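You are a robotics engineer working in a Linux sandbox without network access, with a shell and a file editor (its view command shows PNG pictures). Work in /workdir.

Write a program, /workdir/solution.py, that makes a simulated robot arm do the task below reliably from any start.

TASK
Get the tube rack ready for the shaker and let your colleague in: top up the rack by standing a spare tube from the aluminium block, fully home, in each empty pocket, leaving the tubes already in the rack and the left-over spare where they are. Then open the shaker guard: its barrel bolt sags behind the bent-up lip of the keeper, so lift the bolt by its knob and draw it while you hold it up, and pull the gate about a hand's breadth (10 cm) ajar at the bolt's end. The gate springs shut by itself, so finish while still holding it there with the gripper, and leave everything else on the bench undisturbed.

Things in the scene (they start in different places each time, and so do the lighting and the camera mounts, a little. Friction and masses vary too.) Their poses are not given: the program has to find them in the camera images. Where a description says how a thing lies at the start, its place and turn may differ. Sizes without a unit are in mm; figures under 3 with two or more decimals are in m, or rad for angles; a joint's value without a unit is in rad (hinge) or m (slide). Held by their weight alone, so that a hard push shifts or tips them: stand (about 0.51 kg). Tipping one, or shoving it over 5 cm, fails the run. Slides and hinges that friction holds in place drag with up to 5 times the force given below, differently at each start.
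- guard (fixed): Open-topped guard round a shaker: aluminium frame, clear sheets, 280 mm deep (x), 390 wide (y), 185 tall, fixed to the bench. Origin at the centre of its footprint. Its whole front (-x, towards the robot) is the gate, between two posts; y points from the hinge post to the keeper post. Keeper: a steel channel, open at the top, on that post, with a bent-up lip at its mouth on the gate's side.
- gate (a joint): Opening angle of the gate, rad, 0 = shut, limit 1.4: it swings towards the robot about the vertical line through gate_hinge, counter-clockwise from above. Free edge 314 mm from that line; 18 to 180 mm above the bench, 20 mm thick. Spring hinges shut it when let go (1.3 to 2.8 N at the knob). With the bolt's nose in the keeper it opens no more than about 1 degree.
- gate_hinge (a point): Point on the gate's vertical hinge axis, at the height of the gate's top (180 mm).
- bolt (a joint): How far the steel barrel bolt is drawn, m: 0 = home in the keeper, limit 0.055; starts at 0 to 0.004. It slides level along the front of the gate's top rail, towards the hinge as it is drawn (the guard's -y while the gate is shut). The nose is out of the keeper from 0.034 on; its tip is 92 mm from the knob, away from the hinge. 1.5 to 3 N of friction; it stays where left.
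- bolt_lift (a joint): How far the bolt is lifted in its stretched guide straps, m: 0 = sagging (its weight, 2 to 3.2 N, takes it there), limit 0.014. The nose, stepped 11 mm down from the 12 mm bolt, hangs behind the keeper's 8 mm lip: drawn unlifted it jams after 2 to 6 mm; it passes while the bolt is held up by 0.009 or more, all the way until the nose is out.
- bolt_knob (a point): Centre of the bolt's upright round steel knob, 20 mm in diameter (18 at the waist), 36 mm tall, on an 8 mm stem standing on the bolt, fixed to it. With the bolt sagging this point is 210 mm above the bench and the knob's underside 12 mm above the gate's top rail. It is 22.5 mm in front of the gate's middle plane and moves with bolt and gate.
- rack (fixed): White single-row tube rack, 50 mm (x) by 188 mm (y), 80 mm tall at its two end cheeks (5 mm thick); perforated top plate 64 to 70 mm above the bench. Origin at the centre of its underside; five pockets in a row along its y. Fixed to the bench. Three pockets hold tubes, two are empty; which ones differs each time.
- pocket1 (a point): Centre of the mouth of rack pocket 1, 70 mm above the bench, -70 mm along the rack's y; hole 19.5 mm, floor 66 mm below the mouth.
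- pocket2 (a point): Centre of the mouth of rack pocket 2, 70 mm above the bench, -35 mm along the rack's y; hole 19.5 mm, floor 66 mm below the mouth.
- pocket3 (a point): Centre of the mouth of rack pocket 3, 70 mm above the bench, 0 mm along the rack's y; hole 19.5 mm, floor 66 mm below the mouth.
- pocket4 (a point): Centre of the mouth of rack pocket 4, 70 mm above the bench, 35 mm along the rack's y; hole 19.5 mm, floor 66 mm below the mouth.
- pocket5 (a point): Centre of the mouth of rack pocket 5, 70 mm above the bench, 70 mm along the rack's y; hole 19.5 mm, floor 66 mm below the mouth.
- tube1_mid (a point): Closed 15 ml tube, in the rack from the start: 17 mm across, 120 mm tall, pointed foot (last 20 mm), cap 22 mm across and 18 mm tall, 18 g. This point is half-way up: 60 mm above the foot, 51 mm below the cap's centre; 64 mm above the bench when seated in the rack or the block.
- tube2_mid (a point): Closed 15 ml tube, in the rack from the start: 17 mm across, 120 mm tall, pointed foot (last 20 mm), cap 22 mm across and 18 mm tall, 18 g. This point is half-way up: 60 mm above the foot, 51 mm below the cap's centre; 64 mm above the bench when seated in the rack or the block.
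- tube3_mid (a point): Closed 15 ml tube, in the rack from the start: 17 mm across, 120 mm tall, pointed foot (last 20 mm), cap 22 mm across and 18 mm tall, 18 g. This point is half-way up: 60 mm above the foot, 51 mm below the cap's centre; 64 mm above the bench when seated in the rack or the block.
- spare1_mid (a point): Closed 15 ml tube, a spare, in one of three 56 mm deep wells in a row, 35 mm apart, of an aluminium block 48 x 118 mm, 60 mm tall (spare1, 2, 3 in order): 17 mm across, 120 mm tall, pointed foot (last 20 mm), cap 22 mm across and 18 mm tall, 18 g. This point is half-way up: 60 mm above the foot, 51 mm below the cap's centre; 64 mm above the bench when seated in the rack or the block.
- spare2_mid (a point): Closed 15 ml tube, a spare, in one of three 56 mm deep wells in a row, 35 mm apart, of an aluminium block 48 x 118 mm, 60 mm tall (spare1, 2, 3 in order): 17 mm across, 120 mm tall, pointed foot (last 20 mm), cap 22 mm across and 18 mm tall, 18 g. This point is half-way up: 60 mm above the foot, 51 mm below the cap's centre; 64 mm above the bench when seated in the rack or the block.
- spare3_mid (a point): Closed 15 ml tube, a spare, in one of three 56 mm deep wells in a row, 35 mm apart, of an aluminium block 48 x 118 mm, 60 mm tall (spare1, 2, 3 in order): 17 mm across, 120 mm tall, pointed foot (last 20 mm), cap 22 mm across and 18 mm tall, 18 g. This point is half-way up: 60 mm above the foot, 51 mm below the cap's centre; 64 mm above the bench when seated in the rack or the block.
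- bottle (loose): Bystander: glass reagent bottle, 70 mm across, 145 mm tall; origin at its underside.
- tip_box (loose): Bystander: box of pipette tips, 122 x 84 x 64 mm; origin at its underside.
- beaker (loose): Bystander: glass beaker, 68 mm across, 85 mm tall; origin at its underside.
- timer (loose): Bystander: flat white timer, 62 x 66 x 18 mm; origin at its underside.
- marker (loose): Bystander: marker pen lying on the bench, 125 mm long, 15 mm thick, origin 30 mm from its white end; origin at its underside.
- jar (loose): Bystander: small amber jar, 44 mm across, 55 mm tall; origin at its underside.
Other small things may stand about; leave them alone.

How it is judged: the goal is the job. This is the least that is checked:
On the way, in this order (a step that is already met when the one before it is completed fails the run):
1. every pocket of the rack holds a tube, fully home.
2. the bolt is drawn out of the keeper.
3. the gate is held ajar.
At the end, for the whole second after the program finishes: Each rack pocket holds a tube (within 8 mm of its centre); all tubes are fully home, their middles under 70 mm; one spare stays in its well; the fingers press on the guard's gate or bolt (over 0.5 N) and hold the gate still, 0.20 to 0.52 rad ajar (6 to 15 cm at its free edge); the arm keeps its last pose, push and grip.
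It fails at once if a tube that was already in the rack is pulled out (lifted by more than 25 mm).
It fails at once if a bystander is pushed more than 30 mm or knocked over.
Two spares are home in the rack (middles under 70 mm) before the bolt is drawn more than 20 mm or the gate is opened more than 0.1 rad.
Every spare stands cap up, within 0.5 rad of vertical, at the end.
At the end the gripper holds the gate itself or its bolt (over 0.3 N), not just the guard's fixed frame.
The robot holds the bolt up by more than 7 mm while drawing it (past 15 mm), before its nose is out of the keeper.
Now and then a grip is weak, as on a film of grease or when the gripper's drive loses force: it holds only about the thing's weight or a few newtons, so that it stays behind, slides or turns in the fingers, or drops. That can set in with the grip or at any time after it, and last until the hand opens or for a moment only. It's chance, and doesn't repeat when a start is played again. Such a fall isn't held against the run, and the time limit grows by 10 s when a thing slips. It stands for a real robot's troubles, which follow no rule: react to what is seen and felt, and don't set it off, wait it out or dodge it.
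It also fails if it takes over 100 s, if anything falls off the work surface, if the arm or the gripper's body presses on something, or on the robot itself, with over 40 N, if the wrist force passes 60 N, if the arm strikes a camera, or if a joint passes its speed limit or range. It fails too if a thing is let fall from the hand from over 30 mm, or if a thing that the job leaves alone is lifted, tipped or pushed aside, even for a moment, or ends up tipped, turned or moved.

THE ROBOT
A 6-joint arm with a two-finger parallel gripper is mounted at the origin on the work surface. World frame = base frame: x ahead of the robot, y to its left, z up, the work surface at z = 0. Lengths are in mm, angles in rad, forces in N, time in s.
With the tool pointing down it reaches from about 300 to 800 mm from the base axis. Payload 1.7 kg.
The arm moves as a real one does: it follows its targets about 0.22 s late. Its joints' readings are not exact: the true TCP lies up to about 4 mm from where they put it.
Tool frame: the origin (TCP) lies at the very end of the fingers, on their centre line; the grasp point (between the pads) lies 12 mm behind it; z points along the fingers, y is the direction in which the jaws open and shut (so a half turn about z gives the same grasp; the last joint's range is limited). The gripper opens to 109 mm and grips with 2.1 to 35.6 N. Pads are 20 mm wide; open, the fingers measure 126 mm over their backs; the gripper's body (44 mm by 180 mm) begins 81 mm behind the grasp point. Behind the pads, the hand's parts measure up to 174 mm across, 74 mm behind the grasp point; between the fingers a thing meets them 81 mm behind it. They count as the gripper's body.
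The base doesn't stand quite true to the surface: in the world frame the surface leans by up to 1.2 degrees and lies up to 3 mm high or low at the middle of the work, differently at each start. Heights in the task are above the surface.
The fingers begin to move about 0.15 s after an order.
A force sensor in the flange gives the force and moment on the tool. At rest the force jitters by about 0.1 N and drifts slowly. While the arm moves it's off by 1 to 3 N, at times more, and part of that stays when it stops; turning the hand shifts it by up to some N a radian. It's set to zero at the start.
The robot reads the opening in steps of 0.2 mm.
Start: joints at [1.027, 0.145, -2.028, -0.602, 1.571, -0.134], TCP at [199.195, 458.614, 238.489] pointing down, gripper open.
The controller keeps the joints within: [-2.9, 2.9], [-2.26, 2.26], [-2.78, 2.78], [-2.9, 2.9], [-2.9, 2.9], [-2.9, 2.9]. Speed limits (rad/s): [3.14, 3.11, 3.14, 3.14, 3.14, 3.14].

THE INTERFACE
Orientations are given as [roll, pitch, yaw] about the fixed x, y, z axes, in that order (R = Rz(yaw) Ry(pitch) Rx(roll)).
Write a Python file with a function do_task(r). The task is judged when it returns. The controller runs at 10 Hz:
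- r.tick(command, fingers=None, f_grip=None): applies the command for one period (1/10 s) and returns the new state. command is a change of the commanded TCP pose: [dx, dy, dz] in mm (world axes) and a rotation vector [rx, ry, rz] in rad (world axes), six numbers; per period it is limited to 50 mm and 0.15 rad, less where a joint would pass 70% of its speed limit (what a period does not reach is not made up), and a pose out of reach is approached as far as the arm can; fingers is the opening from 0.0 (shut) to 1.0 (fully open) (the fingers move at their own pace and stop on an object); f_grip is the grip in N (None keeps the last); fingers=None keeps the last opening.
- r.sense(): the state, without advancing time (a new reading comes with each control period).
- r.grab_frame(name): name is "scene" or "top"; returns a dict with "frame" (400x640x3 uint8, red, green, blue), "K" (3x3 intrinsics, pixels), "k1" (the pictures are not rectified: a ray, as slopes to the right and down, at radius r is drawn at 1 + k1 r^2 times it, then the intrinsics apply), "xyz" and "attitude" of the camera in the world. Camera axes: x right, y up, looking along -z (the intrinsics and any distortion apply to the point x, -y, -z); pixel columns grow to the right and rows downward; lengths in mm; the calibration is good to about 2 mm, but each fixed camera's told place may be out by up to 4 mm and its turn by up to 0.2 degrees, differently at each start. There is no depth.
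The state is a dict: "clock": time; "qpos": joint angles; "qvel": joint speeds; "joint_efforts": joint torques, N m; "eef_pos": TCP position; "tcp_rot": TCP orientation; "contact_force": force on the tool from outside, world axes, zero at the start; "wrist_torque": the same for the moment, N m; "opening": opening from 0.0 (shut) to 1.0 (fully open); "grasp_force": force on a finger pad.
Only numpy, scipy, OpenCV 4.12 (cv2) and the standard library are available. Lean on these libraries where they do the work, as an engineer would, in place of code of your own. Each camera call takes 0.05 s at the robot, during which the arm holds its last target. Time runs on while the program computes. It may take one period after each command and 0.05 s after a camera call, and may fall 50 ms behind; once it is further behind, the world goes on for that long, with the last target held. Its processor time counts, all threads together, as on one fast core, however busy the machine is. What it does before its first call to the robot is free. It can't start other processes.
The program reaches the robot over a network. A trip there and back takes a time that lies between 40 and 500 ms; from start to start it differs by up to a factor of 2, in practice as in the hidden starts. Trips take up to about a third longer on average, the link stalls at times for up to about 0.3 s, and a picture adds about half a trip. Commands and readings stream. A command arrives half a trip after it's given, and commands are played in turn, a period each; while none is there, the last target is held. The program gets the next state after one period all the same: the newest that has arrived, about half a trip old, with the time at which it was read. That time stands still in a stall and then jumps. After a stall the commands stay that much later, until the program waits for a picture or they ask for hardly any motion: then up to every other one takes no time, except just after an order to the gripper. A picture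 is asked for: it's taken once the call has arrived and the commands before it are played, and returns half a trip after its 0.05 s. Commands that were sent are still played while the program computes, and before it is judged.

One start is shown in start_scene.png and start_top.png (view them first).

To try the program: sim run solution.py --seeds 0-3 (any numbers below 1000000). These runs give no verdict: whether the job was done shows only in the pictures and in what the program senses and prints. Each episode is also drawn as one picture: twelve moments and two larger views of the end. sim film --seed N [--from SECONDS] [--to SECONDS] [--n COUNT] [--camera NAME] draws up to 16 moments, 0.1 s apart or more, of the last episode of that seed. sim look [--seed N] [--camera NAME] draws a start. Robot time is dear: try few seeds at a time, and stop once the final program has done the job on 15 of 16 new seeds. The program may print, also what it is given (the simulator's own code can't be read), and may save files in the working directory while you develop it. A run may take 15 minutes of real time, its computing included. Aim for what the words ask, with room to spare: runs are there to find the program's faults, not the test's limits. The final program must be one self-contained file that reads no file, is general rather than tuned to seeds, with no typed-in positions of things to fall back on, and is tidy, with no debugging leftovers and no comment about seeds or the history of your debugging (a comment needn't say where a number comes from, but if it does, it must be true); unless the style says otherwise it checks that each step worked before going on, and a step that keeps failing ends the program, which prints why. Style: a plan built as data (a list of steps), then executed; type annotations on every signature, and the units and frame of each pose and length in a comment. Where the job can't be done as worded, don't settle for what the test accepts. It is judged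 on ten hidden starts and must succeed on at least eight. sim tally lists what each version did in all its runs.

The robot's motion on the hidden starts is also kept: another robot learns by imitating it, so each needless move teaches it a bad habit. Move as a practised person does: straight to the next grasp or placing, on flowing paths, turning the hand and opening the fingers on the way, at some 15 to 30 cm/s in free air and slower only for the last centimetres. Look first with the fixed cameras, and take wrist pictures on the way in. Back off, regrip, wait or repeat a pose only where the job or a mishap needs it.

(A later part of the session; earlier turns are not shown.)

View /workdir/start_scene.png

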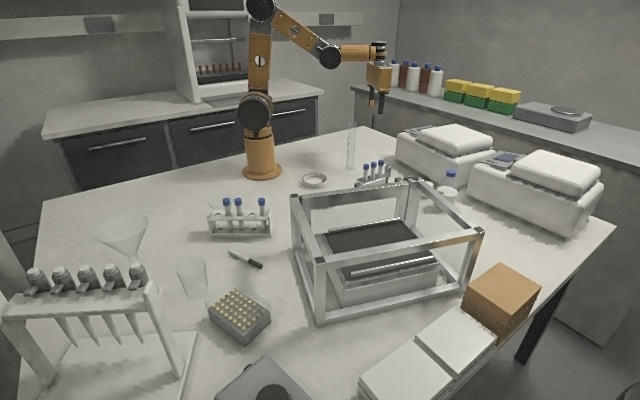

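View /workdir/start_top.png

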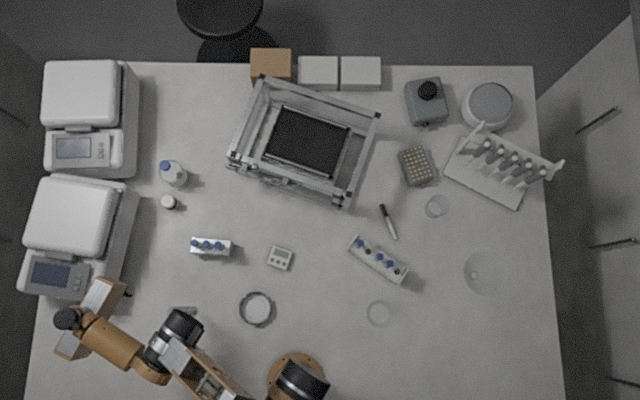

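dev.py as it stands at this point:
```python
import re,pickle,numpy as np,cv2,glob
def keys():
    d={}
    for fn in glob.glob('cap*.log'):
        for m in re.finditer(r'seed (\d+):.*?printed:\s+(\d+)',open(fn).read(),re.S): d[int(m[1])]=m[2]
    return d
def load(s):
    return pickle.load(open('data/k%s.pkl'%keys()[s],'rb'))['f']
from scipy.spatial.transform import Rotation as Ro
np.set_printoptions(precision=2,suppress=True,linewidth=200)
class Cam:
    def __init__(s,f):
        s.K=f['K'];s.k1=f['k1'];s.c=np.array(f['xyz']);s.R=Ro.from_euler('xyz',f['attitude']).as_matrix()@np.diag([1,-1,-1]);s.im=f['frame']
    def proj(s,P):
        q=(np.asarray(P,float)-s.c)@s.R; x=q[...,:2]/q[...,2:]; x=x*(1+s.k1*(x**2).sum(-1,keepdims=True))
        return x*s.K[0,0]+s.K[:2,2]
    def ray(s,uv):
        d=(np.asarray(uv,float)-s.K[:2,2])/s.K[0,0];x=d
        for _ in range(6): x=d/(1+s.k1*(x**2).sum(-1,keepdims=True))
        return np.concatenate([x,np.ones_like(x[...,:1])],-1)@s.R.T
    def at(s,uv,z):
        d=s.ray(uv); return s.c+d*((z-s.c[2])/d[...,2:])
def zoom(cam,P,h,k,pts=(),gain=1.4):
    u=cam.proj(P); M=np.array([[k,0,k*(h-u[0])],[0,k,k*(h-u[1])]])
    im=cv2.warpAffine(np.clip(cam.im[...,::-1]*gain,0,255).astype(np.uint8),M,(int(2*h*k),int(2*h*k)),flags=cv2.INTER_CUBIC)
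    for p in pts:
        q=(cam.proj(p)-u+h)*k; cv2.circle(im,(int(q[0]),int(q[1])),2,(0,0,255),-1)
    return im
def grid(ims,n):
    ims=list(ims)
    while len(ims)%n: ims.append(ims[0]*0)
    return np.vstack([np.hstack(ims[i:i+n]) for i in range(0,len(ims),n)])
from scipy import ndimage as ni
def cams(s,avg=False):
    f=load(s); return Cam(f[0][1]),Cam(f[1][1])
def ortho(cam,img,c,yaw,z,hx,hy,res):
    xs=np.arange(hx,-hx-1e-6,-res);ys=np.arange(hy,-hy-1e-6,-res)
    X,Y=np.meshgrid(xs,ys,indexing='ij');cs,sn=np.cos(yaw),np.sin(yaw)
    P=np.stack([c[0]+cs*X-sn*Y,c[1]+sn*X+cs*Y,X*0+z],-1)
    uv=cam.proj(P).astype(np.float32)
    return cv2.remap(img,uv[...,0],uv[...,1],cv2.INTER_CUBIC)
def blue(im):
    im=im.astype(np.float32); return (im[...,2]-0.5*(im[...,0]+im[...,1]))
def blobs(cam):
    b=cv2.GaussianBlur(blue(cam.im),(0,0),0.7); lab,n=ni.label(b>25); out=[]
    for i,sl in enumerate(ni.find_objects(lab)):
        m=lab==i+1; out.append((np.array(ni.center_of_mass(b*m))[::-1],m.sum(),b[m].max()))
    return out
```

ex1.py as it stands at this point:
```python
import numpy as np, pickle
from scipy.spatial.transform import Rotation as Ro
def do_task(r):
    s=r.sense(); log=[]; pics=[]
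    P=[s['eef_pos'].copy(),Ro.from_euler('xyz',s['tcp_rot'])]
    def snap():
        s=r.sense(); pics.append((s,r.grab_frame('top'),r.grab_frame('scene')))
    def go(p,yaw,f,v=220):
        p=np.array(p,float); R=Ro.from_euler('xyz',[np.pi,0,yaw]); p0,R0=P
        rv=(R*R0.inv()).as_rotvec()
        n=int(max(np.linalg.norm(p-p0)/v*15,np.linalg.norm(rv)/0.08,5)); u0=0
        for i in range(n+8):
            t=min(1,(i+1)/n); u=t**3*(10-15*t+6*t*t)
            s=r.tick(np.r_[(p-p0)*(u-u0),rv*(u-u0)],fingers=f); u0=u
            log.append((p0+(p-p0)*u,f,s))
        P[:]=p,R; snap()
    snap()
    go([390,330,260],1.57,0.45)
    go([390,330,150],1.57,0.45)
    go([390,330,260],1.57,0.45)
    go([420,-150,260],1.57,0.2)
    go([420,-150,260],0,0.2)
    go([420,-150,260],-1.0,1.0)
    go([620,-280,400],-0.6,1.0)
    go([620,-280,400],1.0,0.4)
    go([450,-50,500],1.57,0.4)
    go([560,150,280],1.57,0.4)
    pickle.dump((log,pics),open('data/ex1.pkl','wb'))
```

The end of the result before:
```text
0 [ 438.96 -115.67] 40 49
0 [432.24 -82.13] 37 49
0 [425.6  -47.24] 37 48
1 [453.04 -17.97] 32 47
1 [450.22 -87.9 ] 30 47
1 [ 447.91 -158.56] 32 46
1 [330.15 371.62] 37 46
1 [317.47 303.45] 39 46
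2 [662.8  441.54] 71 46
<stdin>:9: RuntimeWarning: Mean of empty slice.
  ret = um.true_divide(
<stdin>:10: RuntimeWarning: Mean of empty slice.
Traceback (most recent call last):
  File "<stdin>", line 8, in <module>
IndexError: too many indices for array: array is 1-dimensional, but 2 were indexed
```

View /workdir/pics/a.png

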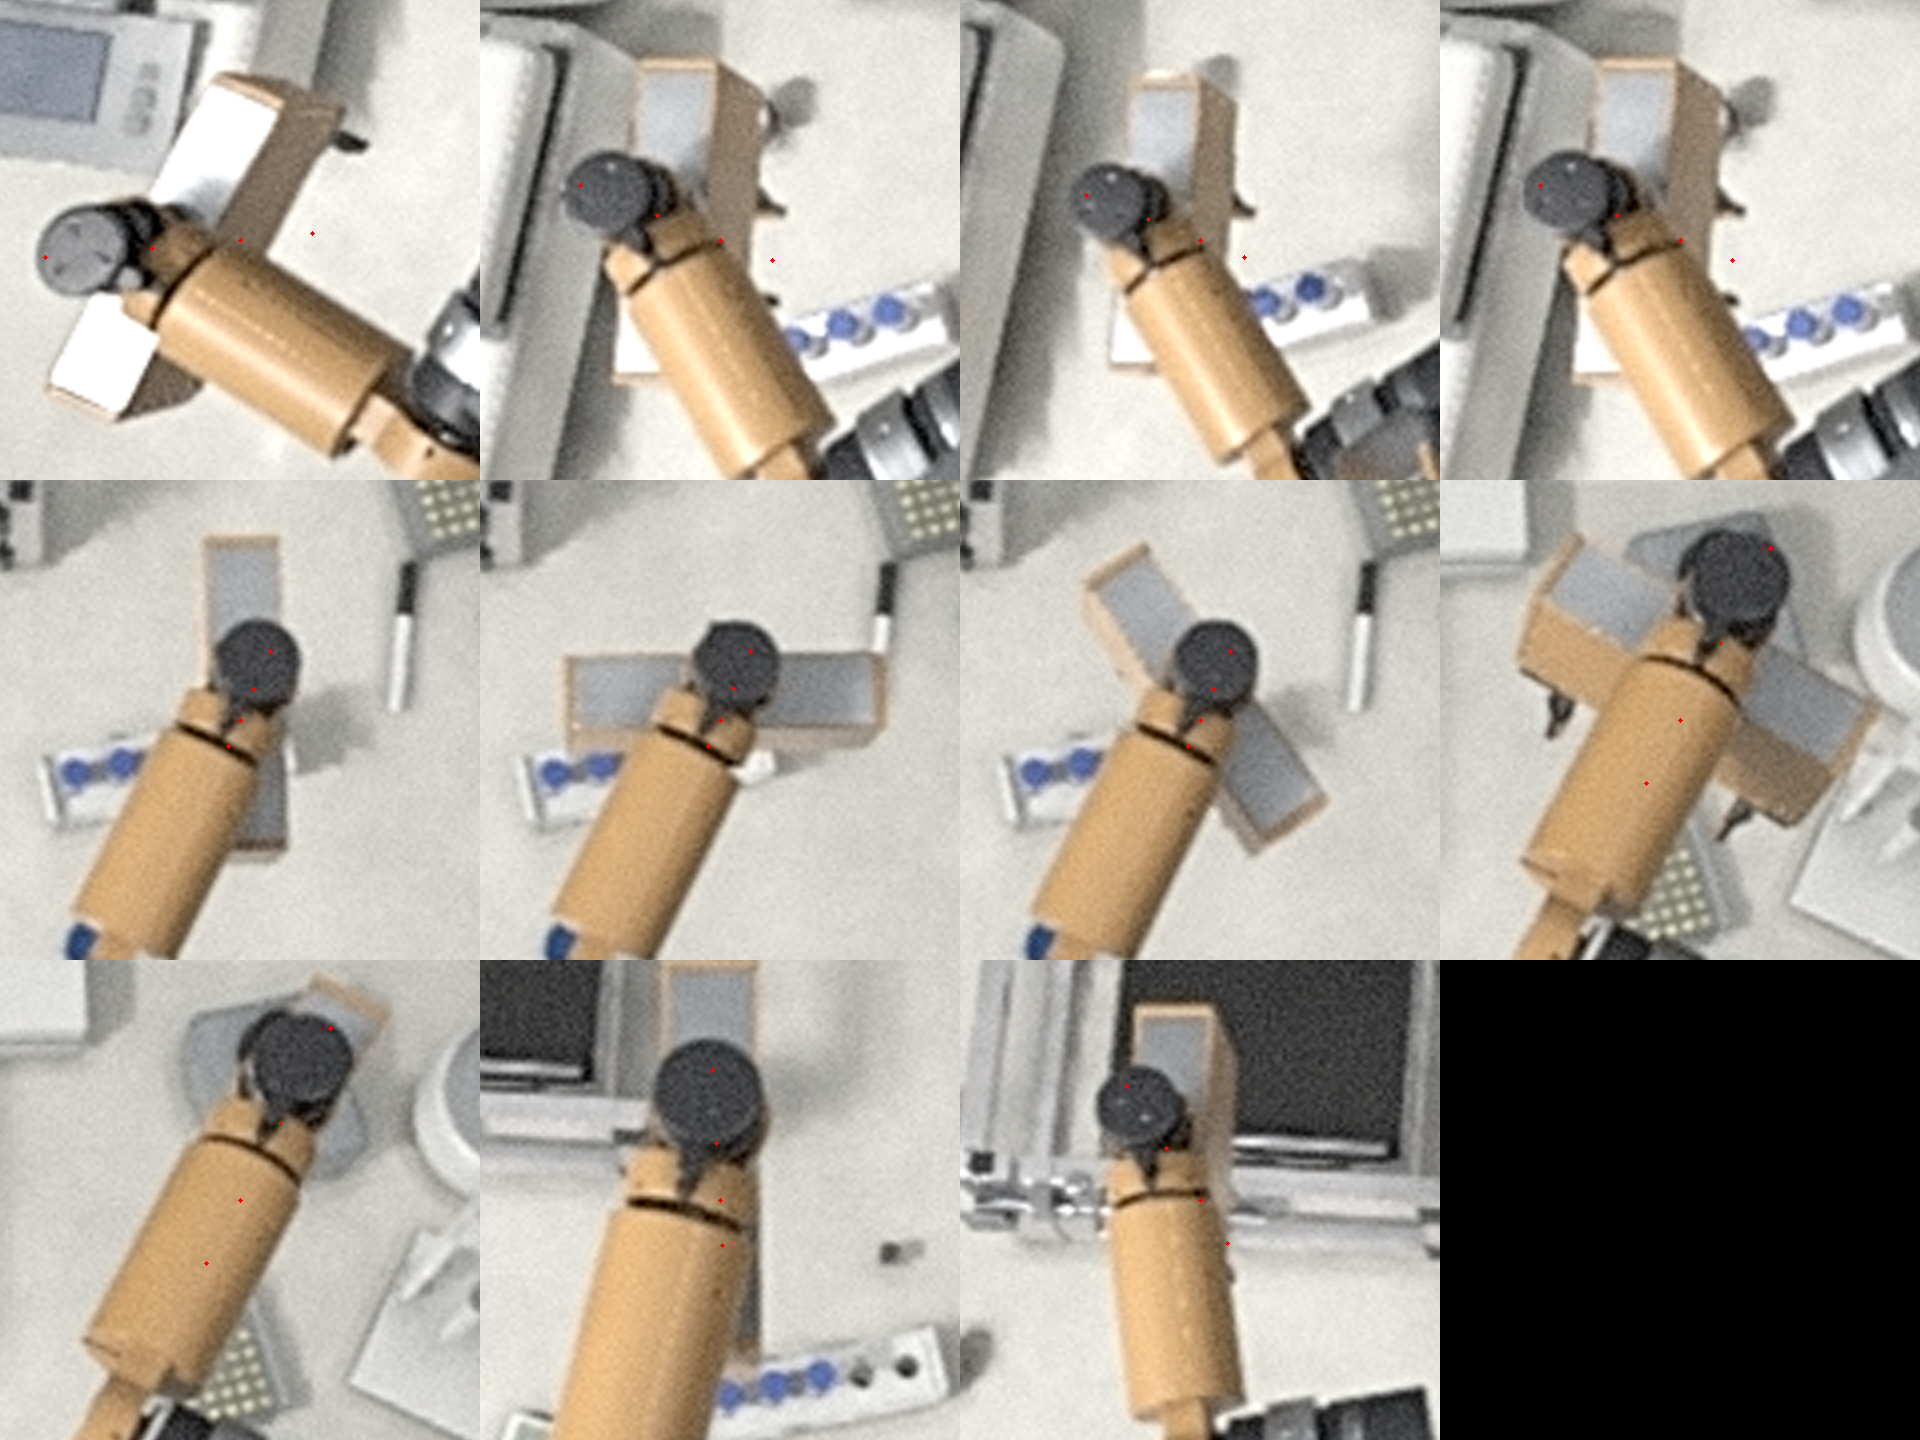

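```bash
cd /workdir; sed -i 's/ni.label(b>25)/ni.label(b>20)/' dev.py; python3 - <<'E'
from dev import *
ims=[];bl=[]
for s in range(12):
    t,sc=cams(s); pts=[]
    o=''
    for uv,a,mx in blobs(t):
        P=t.at(uv,115)
        if a>10: o+=' (%d,%d a%d m%d)'%(*P[:2],a,mx)
        if 15<a<70 and mx>30: pts.append(P)
    print(s,o)
    pts=np.array(pts); rk=pts[(pts[:,1]<100)&(pts[:,0]>280)]
    d=np.linalg.svd(rk[:,:2]-rk[:,:2].mean(0))[2][0]; d*=np.sign(d[1]); yaw=np.arctan2(-d[0],d[1])
    c=rk.mean(0)
    for cam in (t,sc): ims.append(ortho(cam,np.clip(cam.im[...,::-1]*1.3,0,255).astype(np.uint8),c,yaw,70,60,160,0.7))
cv2.imwrite('pics/a.png',grid(ims,4))
E
```

View /workdir/pics/a.png

```text
0  (700,478 a115 m65) (438,-115 a48 m49) (431,-81 a50 m48) (425,-47 a47 m48) (370,293 a41 m40) (361,326 a42 m40) (351,360 a36 m40) (297,-61 a197 m42)
1  (686,473 a112 m64) (452,-17 a47 m47) (447,-158 a45 m45) (449,-88 a41 m46) (330,371 a51 m46) (323,337 a48 m43) (317,303 a53 m45) (292,-53 a195 m45)
2  (662,441 a91 m46) (435,-305 a39 m39) (421,-237 a33 m37) (408,-168 a38 m39) (375,239 a46 m42) (379,309 a36 m36) (377,274 a40 m37)
3  (636,420 a52 m31) (419,328 a34 m38) (469,-296 a32 m38) (421,294 a36 m38) (423,259 a35 m37) (451,-265 a30 m37) (417,-204 a32 m38)
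4  (710,474 a84 m48) (441,-68 a32 m38) (409,296 a16 m27) (434,-138 a36 m40) (403,262 a30 m31) (430,-173 a38 m41) (396,228 a37 m35)
5  (673,433 a96 m56) (414,-184 a42 m41) (391,-250 a42 m41) (380,-283 a45 m43) (429,327 a49 m45) (426,292 a50 m42) (423,256 a51 m43) (293,-61 a193 m42)
6  (681,469 a78 m43) (479,-160 a25 m31) (472,-89 a25 m30) (468,-55 a18 m27) (445,350 a26 m29) (447,315 a25 m27) (449,280 a14 m24)
7  (702,462 a92 m57) (449,302 a48 m46) (447,268 a53 m46) (446,233 a54 m45) (484,-211 a45 m45) (435,-118 a44 m44) (419,-87 a44 m44)
8  (676,461 a81 m42) (484,318 a32 m33) (448,-215 a26 m35) (473,285 a35 m34) (432,-246 a29 m34) (461,252 a34 m34) (415,-277 a32 m35)
9  (663,420 a83 m54) (471,-145 a31 m37) (448,245 a30 m37) (423,-196 a30 m38) (435,214 a38 m40) (422,182 a38 m41) (399,-221 a33 m37) (300,-59 a181 m45)
10  (649,446 a87 m50) (499,312 a42 m39) (497,279 a46 m40) (494,243 a44 m40) (482,-134 a40 m39) (469,-102 a35 m37) (445,-35 a32 m36)
11  (690,445 a97 m60) (403,336 a56 m49) (398,370 a49 m44) (393,404 a44 m42) (379,-356 a49 m53) (373,-321 a51 m51) (361,-252 a47 m52)
```

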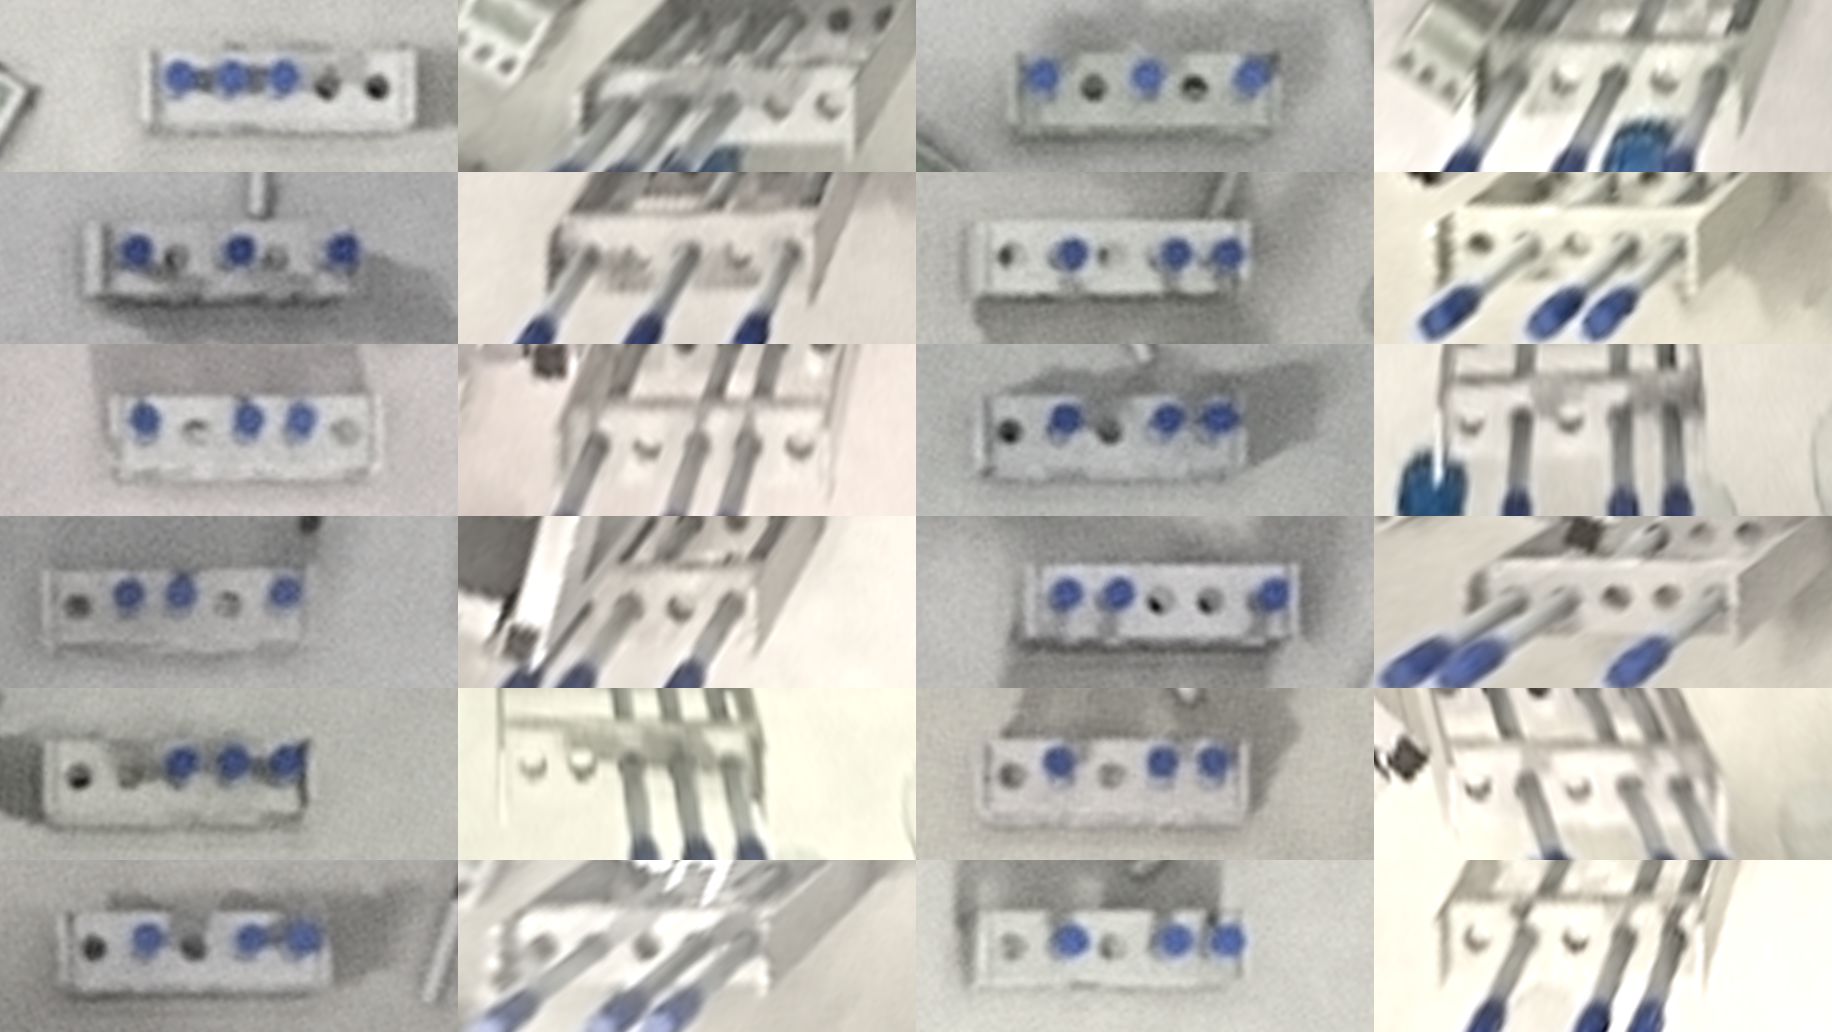

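```bash
cd /workdir; cat > g.py <<'E'
from dev import *
def gray(cam): return cv2.cvtColor(cam.im,cv2.COLOR_RGB2GRAY).astype(np.float32)
def guard(t):
    g=cv2.GaussianBlur(gray(t),(0,0),1.0); med=np.median(g)
    m=cv2.morphologyEx((g<0.45*med).astype(np.uint8),cv2.MORPH_OPEN,np.ones((7,7)))
    best=None
    for c in cv2.findContours(m,cv2.RETR_EXTERNAL,cv2.CHAIN_APPROX_NONE)[0]:
        P=t.at(c[:,0].astype(float),90)[:,:2].astype(np.float32)
        (x,y),(w,h),a=cv2.minAreaRect(P)
        if 120<min(w,h)<190 and 180<max(w,h)<260 and cv2.contourArea(P)>0.85*w*h:
            yaw=np.radians(a if w<h else a+90); yaw=(yaw+np.pi/2)%np.pi-np.pi/2
            best=(x,y,yaw,min(w,h),max(w,h))
    return best
if __name__=='__main__':
    ims=[]
    for s in range(12):
        t,sc=cams(s); b=guard(t); print(s,np.array(b))
        ims.append(ortho(t,np.clip(t.im[...,::-1]*1.3,0,255).astype(np.uint8),b[:2],b[2],185,200,240,1))
    cv2.imwrite('pics/a.png',grid(ims,4))
E
python3 g.py
```

View /workdir/pics/a.png

```text
0 [779.14 159.55  -0.08 155.65 226.52]
1 [738.89 181.37   0.42 154.73 226.74]
2 [702.15 125.66   0.23 159.34 228.15]
3 [747.47 -18.13  -0.03 159.5  225.2 ]
4 [807.76  30.94  -0.11 155.41 228.34]
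5 [733.75  45.89  -0.2  157.89 225.73]
6 [766.38  40.01  -0.15 154.96 227.3 ]
7 [763.94   2.53   0.11 156.03 218.39]
8 [734.48  47.49  -0.07 154.68 224.66]
9 [815.08  16.17   0.07 153.44 225.15]
10 [812.02  -2.48  -0.08 155.64 224.01]
11 [803.47 -16.68  -0.07 156.15 224.2 ]
```

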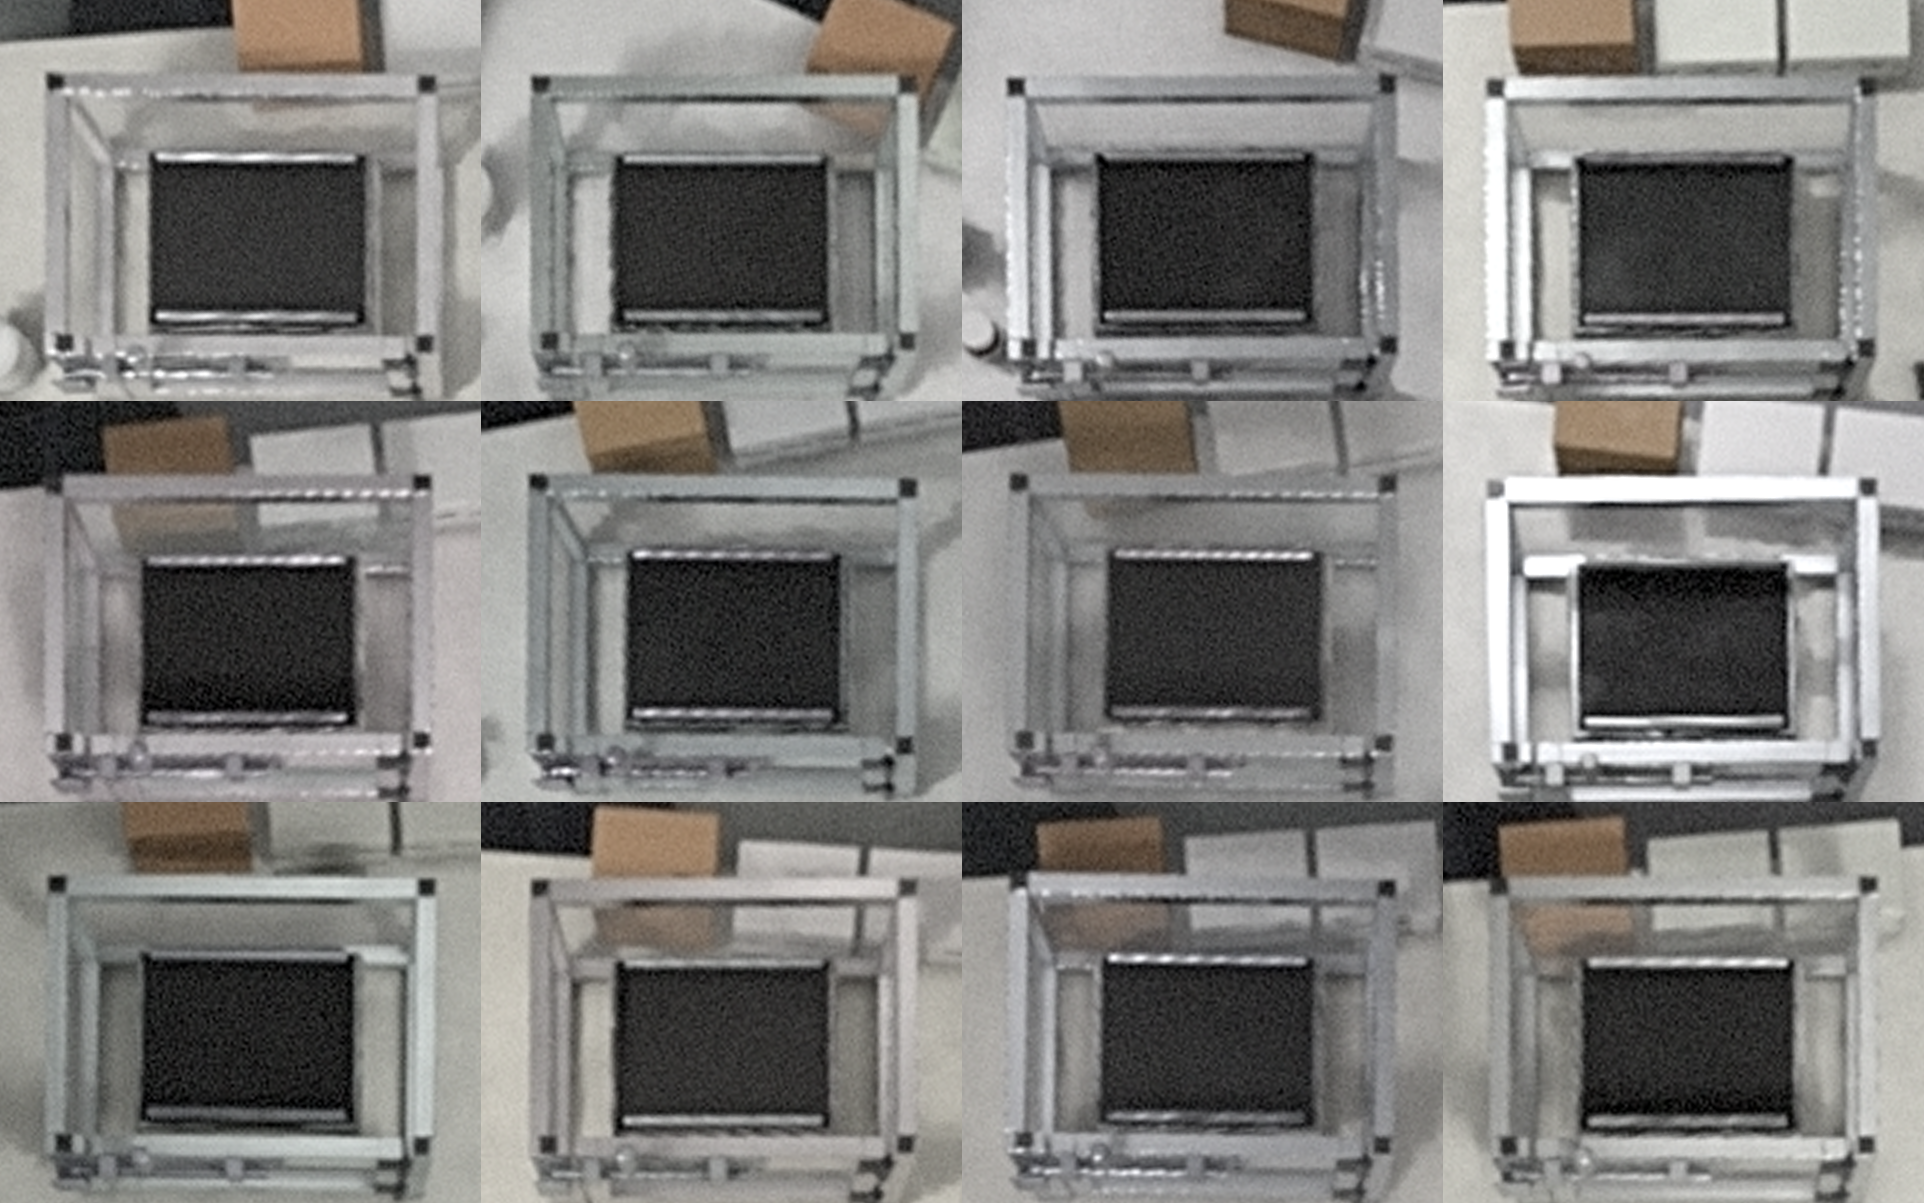

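```bash
cd /workdir; cat > h.py <<'E'
from dev import *
from scipy.optimize import least_squares
HX,HY,Z0,Z1=22,90,97,183
def edges(cam,p,R):
    """returns list of (a,b,inside) in tool-up coords"""
    out=[]
    cl=R.T@(cam.c-p)   # camera in the tool frame (z down)
    corners=np.array([[1,1],[1,-1],[-1,-1],[-1,1]])*[HX,HY]
    vis=[]
    for i in range(4):
        a,b=corners[i],corners[(i+1)%4]; m=(a+b)/2; n=m/np.linalg.norm(m)
        v=cl-np.r_[m,-140]; vis.append(n@v[:2]/np.linalg.norm(v))
    for i in range(4):
        a,b=corners[i],corners[(i+1)%4]; mid=np.r_[(a+b)/2,-(Z0+Z1)/2]
        if vis[i]>0.15:
            out.append((np.r_[a,-Z0],np.r_[b,-Z0],mid,'bot'))
            out.append((np.r_[a,-Z1],np.r_[b,-Z1],mid,'top' if i%2==0 else 'topend'))
            if vis[i-1]<0.0: out.append((np.r_[a,-Z0],np.r_[a,-Z1],mid,'vert'))
            if vis[(i+1)%4]<0.0: out.append((np.r_[b,-Z0],np.r_[b,-Z1],mid,'vert'))
        elif i%2==1 and vis[i]<0:
            out.append((np.r_[a,-Z1],np.r_[b,-Z1],np.r_[0,0,-Z1],'far'))
    return out
def measure(cam,p,R):
    im=cam.im.astype(np.float32); o=im[...,0]-im[...,2]
    res=[]; ts=np.arange(-5,5.01,.25)
    back=-np.r_[p[:2],0]/np.linalg.norm(p[:2])
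    arm=cam.proj(p+[0,0,235]+np.linspace(0,300,30)[:,None]*back); rad=42*cam.K[0,0]/np.linalg.norm(p+[0,0,235]-cam.c)
    for a,b,ins,kind in edges(cam,p,R):
        L=np.linalg.norm(b-a); k=max(1,int(L/42))
        ua,ub,ui=cam.proj(p+np.array([a,b,ins])@R.T); d=(ub-ua)/np.linalg.norm(ub-ua); n=np.array([d[1],-d[0]]); n*=np.sign(n@(ua-ui))
        m=6/L
        for j in range(k):
            f=m+(1-2*m)*(j+np.linspace(0,1,9))/k; Q=a+f[:,None]*(b-a); uv=cam.proj(p+Q@R.T)
            if np.linalg.norm(uv[:,None]-arm,axis=-1).min()<rad: continue
            S=uv[:,None]+ts[:,None]*n
            prof=ni.map_coordinates(o,[S[...,1],S[...,0]],order=1).mean(0)
            g=-ni.gaussian_filter1d(prof,3,order=1)*4; i=np.argmax(g)
            if i in(0,len(g)-1) or g[i]<4: continue
            t=ts[i]+.25*.5*(g[i-1]-g[i+1])/(g[i-1]-2*g[i]+g[i+1])
            res.append((Q[4],uv[4]+t*n,n,g[i],kind,t))
    return res
if __name__=='__main__':
    log,pics=pickle.load(open('data/ex1.pkl','rb')); ims=[]
    for s,a,b in pics:
        p=s['eef_pos'];R=Ro.from_euler('xyz',s['tcp_rot']).as_matrix()
        for f in (a,b):
            c=Cam(f); m=measure(c,p,R); P=p+[0,0,140]; im=zoom(c,P,50,4); u=c.proj(P)
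            for Q,uv,n,g,kind,t in m: cv2.circle(im,tuple(((uv-u+50)*4).astype(int).tolist()),2,(255,0,0),-1)
            ims.append(im)
            if len(m)<4: continue
            A=np.array([x[2] for x in m]);t=np.array([x[5] for x in m]); d=np.linalg.lstsq(A,t,rcond=None)[0]
            print(p.round(),d*np.linalg.norm(P-c.c)/c.K[0,0],' '.join('%s:%.1f'%(x[4],r) for x,r in zip(m,t-A@d)))
    cv2.imwrite('pics/a.png',grid(ims[:20],5))
E
python3 h.py
```

View /workdir/pics/a.png

```text
[199. 458. 238.] [ -1.38 -10.85] bot:-0.3 bot:-0.0 bot:0.1 bot:-0.6 top:-0.8 top:0.0 top:0.0 vert:-0.9 vert:-0.4 bot:-0.4 topend:-0.5 vert:-0.8 vert:-0.7
[390. 331. 261.] [-0.49 -7.29] far:-3.0 bot:-1.1 bot:-0.4 bot:-0.1 bot:-0.7 top:-0.8 top:-0.2 top:0.1 top:0.0 vert:-0.5 vert:-0.4 bot:-1.1 topend:0.4 vert:-0.9 vert:-0.6
[390. 330. 151.] [-1.   -8.92] bot:-0.7 bot:-0.2 bot:-0.0 bot:-0.4 top:-0.6 top:-0.5 top:-0.9 vert:-0.6 vert:-0.4 bot:-0.7 topend:-0.0 vert:-0.5 vert:-0.1
[390. 330. 260.] [-0.41 -8.15] far:-2.9 bot:-1.1 bot:-0.4 bot:-0.0 bot:-0.6 top:-0.8 top:-0.2 top:0.1 top:0.1 vert:-0.6 vert:-0.4 bot:-1.0 topend:0.5 vert:-0.9 vert:-0.6
[ 420. -150.  261.] [ 0.46 -7.83] bot:-0.2 bot:-0.1 bot:-0.3 top:-0.1 top:-0.5 top:-0.3 top:-0.4 vert:-0.9 vert:-0.4 bot:-0.5 topend:0.2 vert:-0.4 vert:-0.5
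[ 420. -150.  261.] [ 0.88 -7.59] bot:-0.8 bot:-0.7 bot:-0.5 bot:-0.3 top:-0.5 top:-0.6 top:-0.9 top:-1.3 vert:-0.1 vert:0.0 bot:-0.3 topend:0.9 vert:0.3 vert:0.2
[ 420. -150.  260.] [ 0.57 -7.51] bot:-0.5 bot:-0.7 bot:-0.4 top:-0.5 top:-0.5 top:-0.6 top:-0.9 vert:-0.2 vert:-0.3 bot:-0.7 topend:0.3 vert:-0.1 vert:0.1
[ 620. -280.  401.] [-2.77 -5.8 ] far:0.9 bot:0.2 top:0.1 vert:-0.3 vert:0.1 vert:0.0 far:0.6
[ 620. -280.  401.] [ 1.22 -6.25] bot:-0.5 bot:-0.4 bot:-0.6 top:-0.3 top:-0.4 top:-0.2 top:-0.5 vert:-0.0 vert:0.1 far:-0.2
[ 620. -280.  401.] [-0.31 -5.36] bot:-1.6 bot:-1.8 bot:-1.2 bot:-0.9 top:0.6 top:0.3 top:0.2 top:0.1 vert:3.0 vert:1.2 far:-5.4 topend:0.6 vert:-0.5 vert:-0.3
[450. -50. 501.] [-13.11  -9.43] bot:-0.5 bot:-0.1 bot:0.9 bot:-0.3 bot:0.0
[560. 150. 281.] [-3.32 -4.93] bot:0.3 vert:-0.5 vert:0.1 far:0.2
[560. 150. 281.] [ 0.65 -6.39] far:-3.1 bot:-1.1 bot:-0.5 bot:-0.1 bot:-0.8 top:-0.4 top:-0.3 top:-0.3 top:-0.1 vert:-0.5 vert:-0.4 bot:-1.2 topend:0.5 vert:-0.7 vert:-0.8
```

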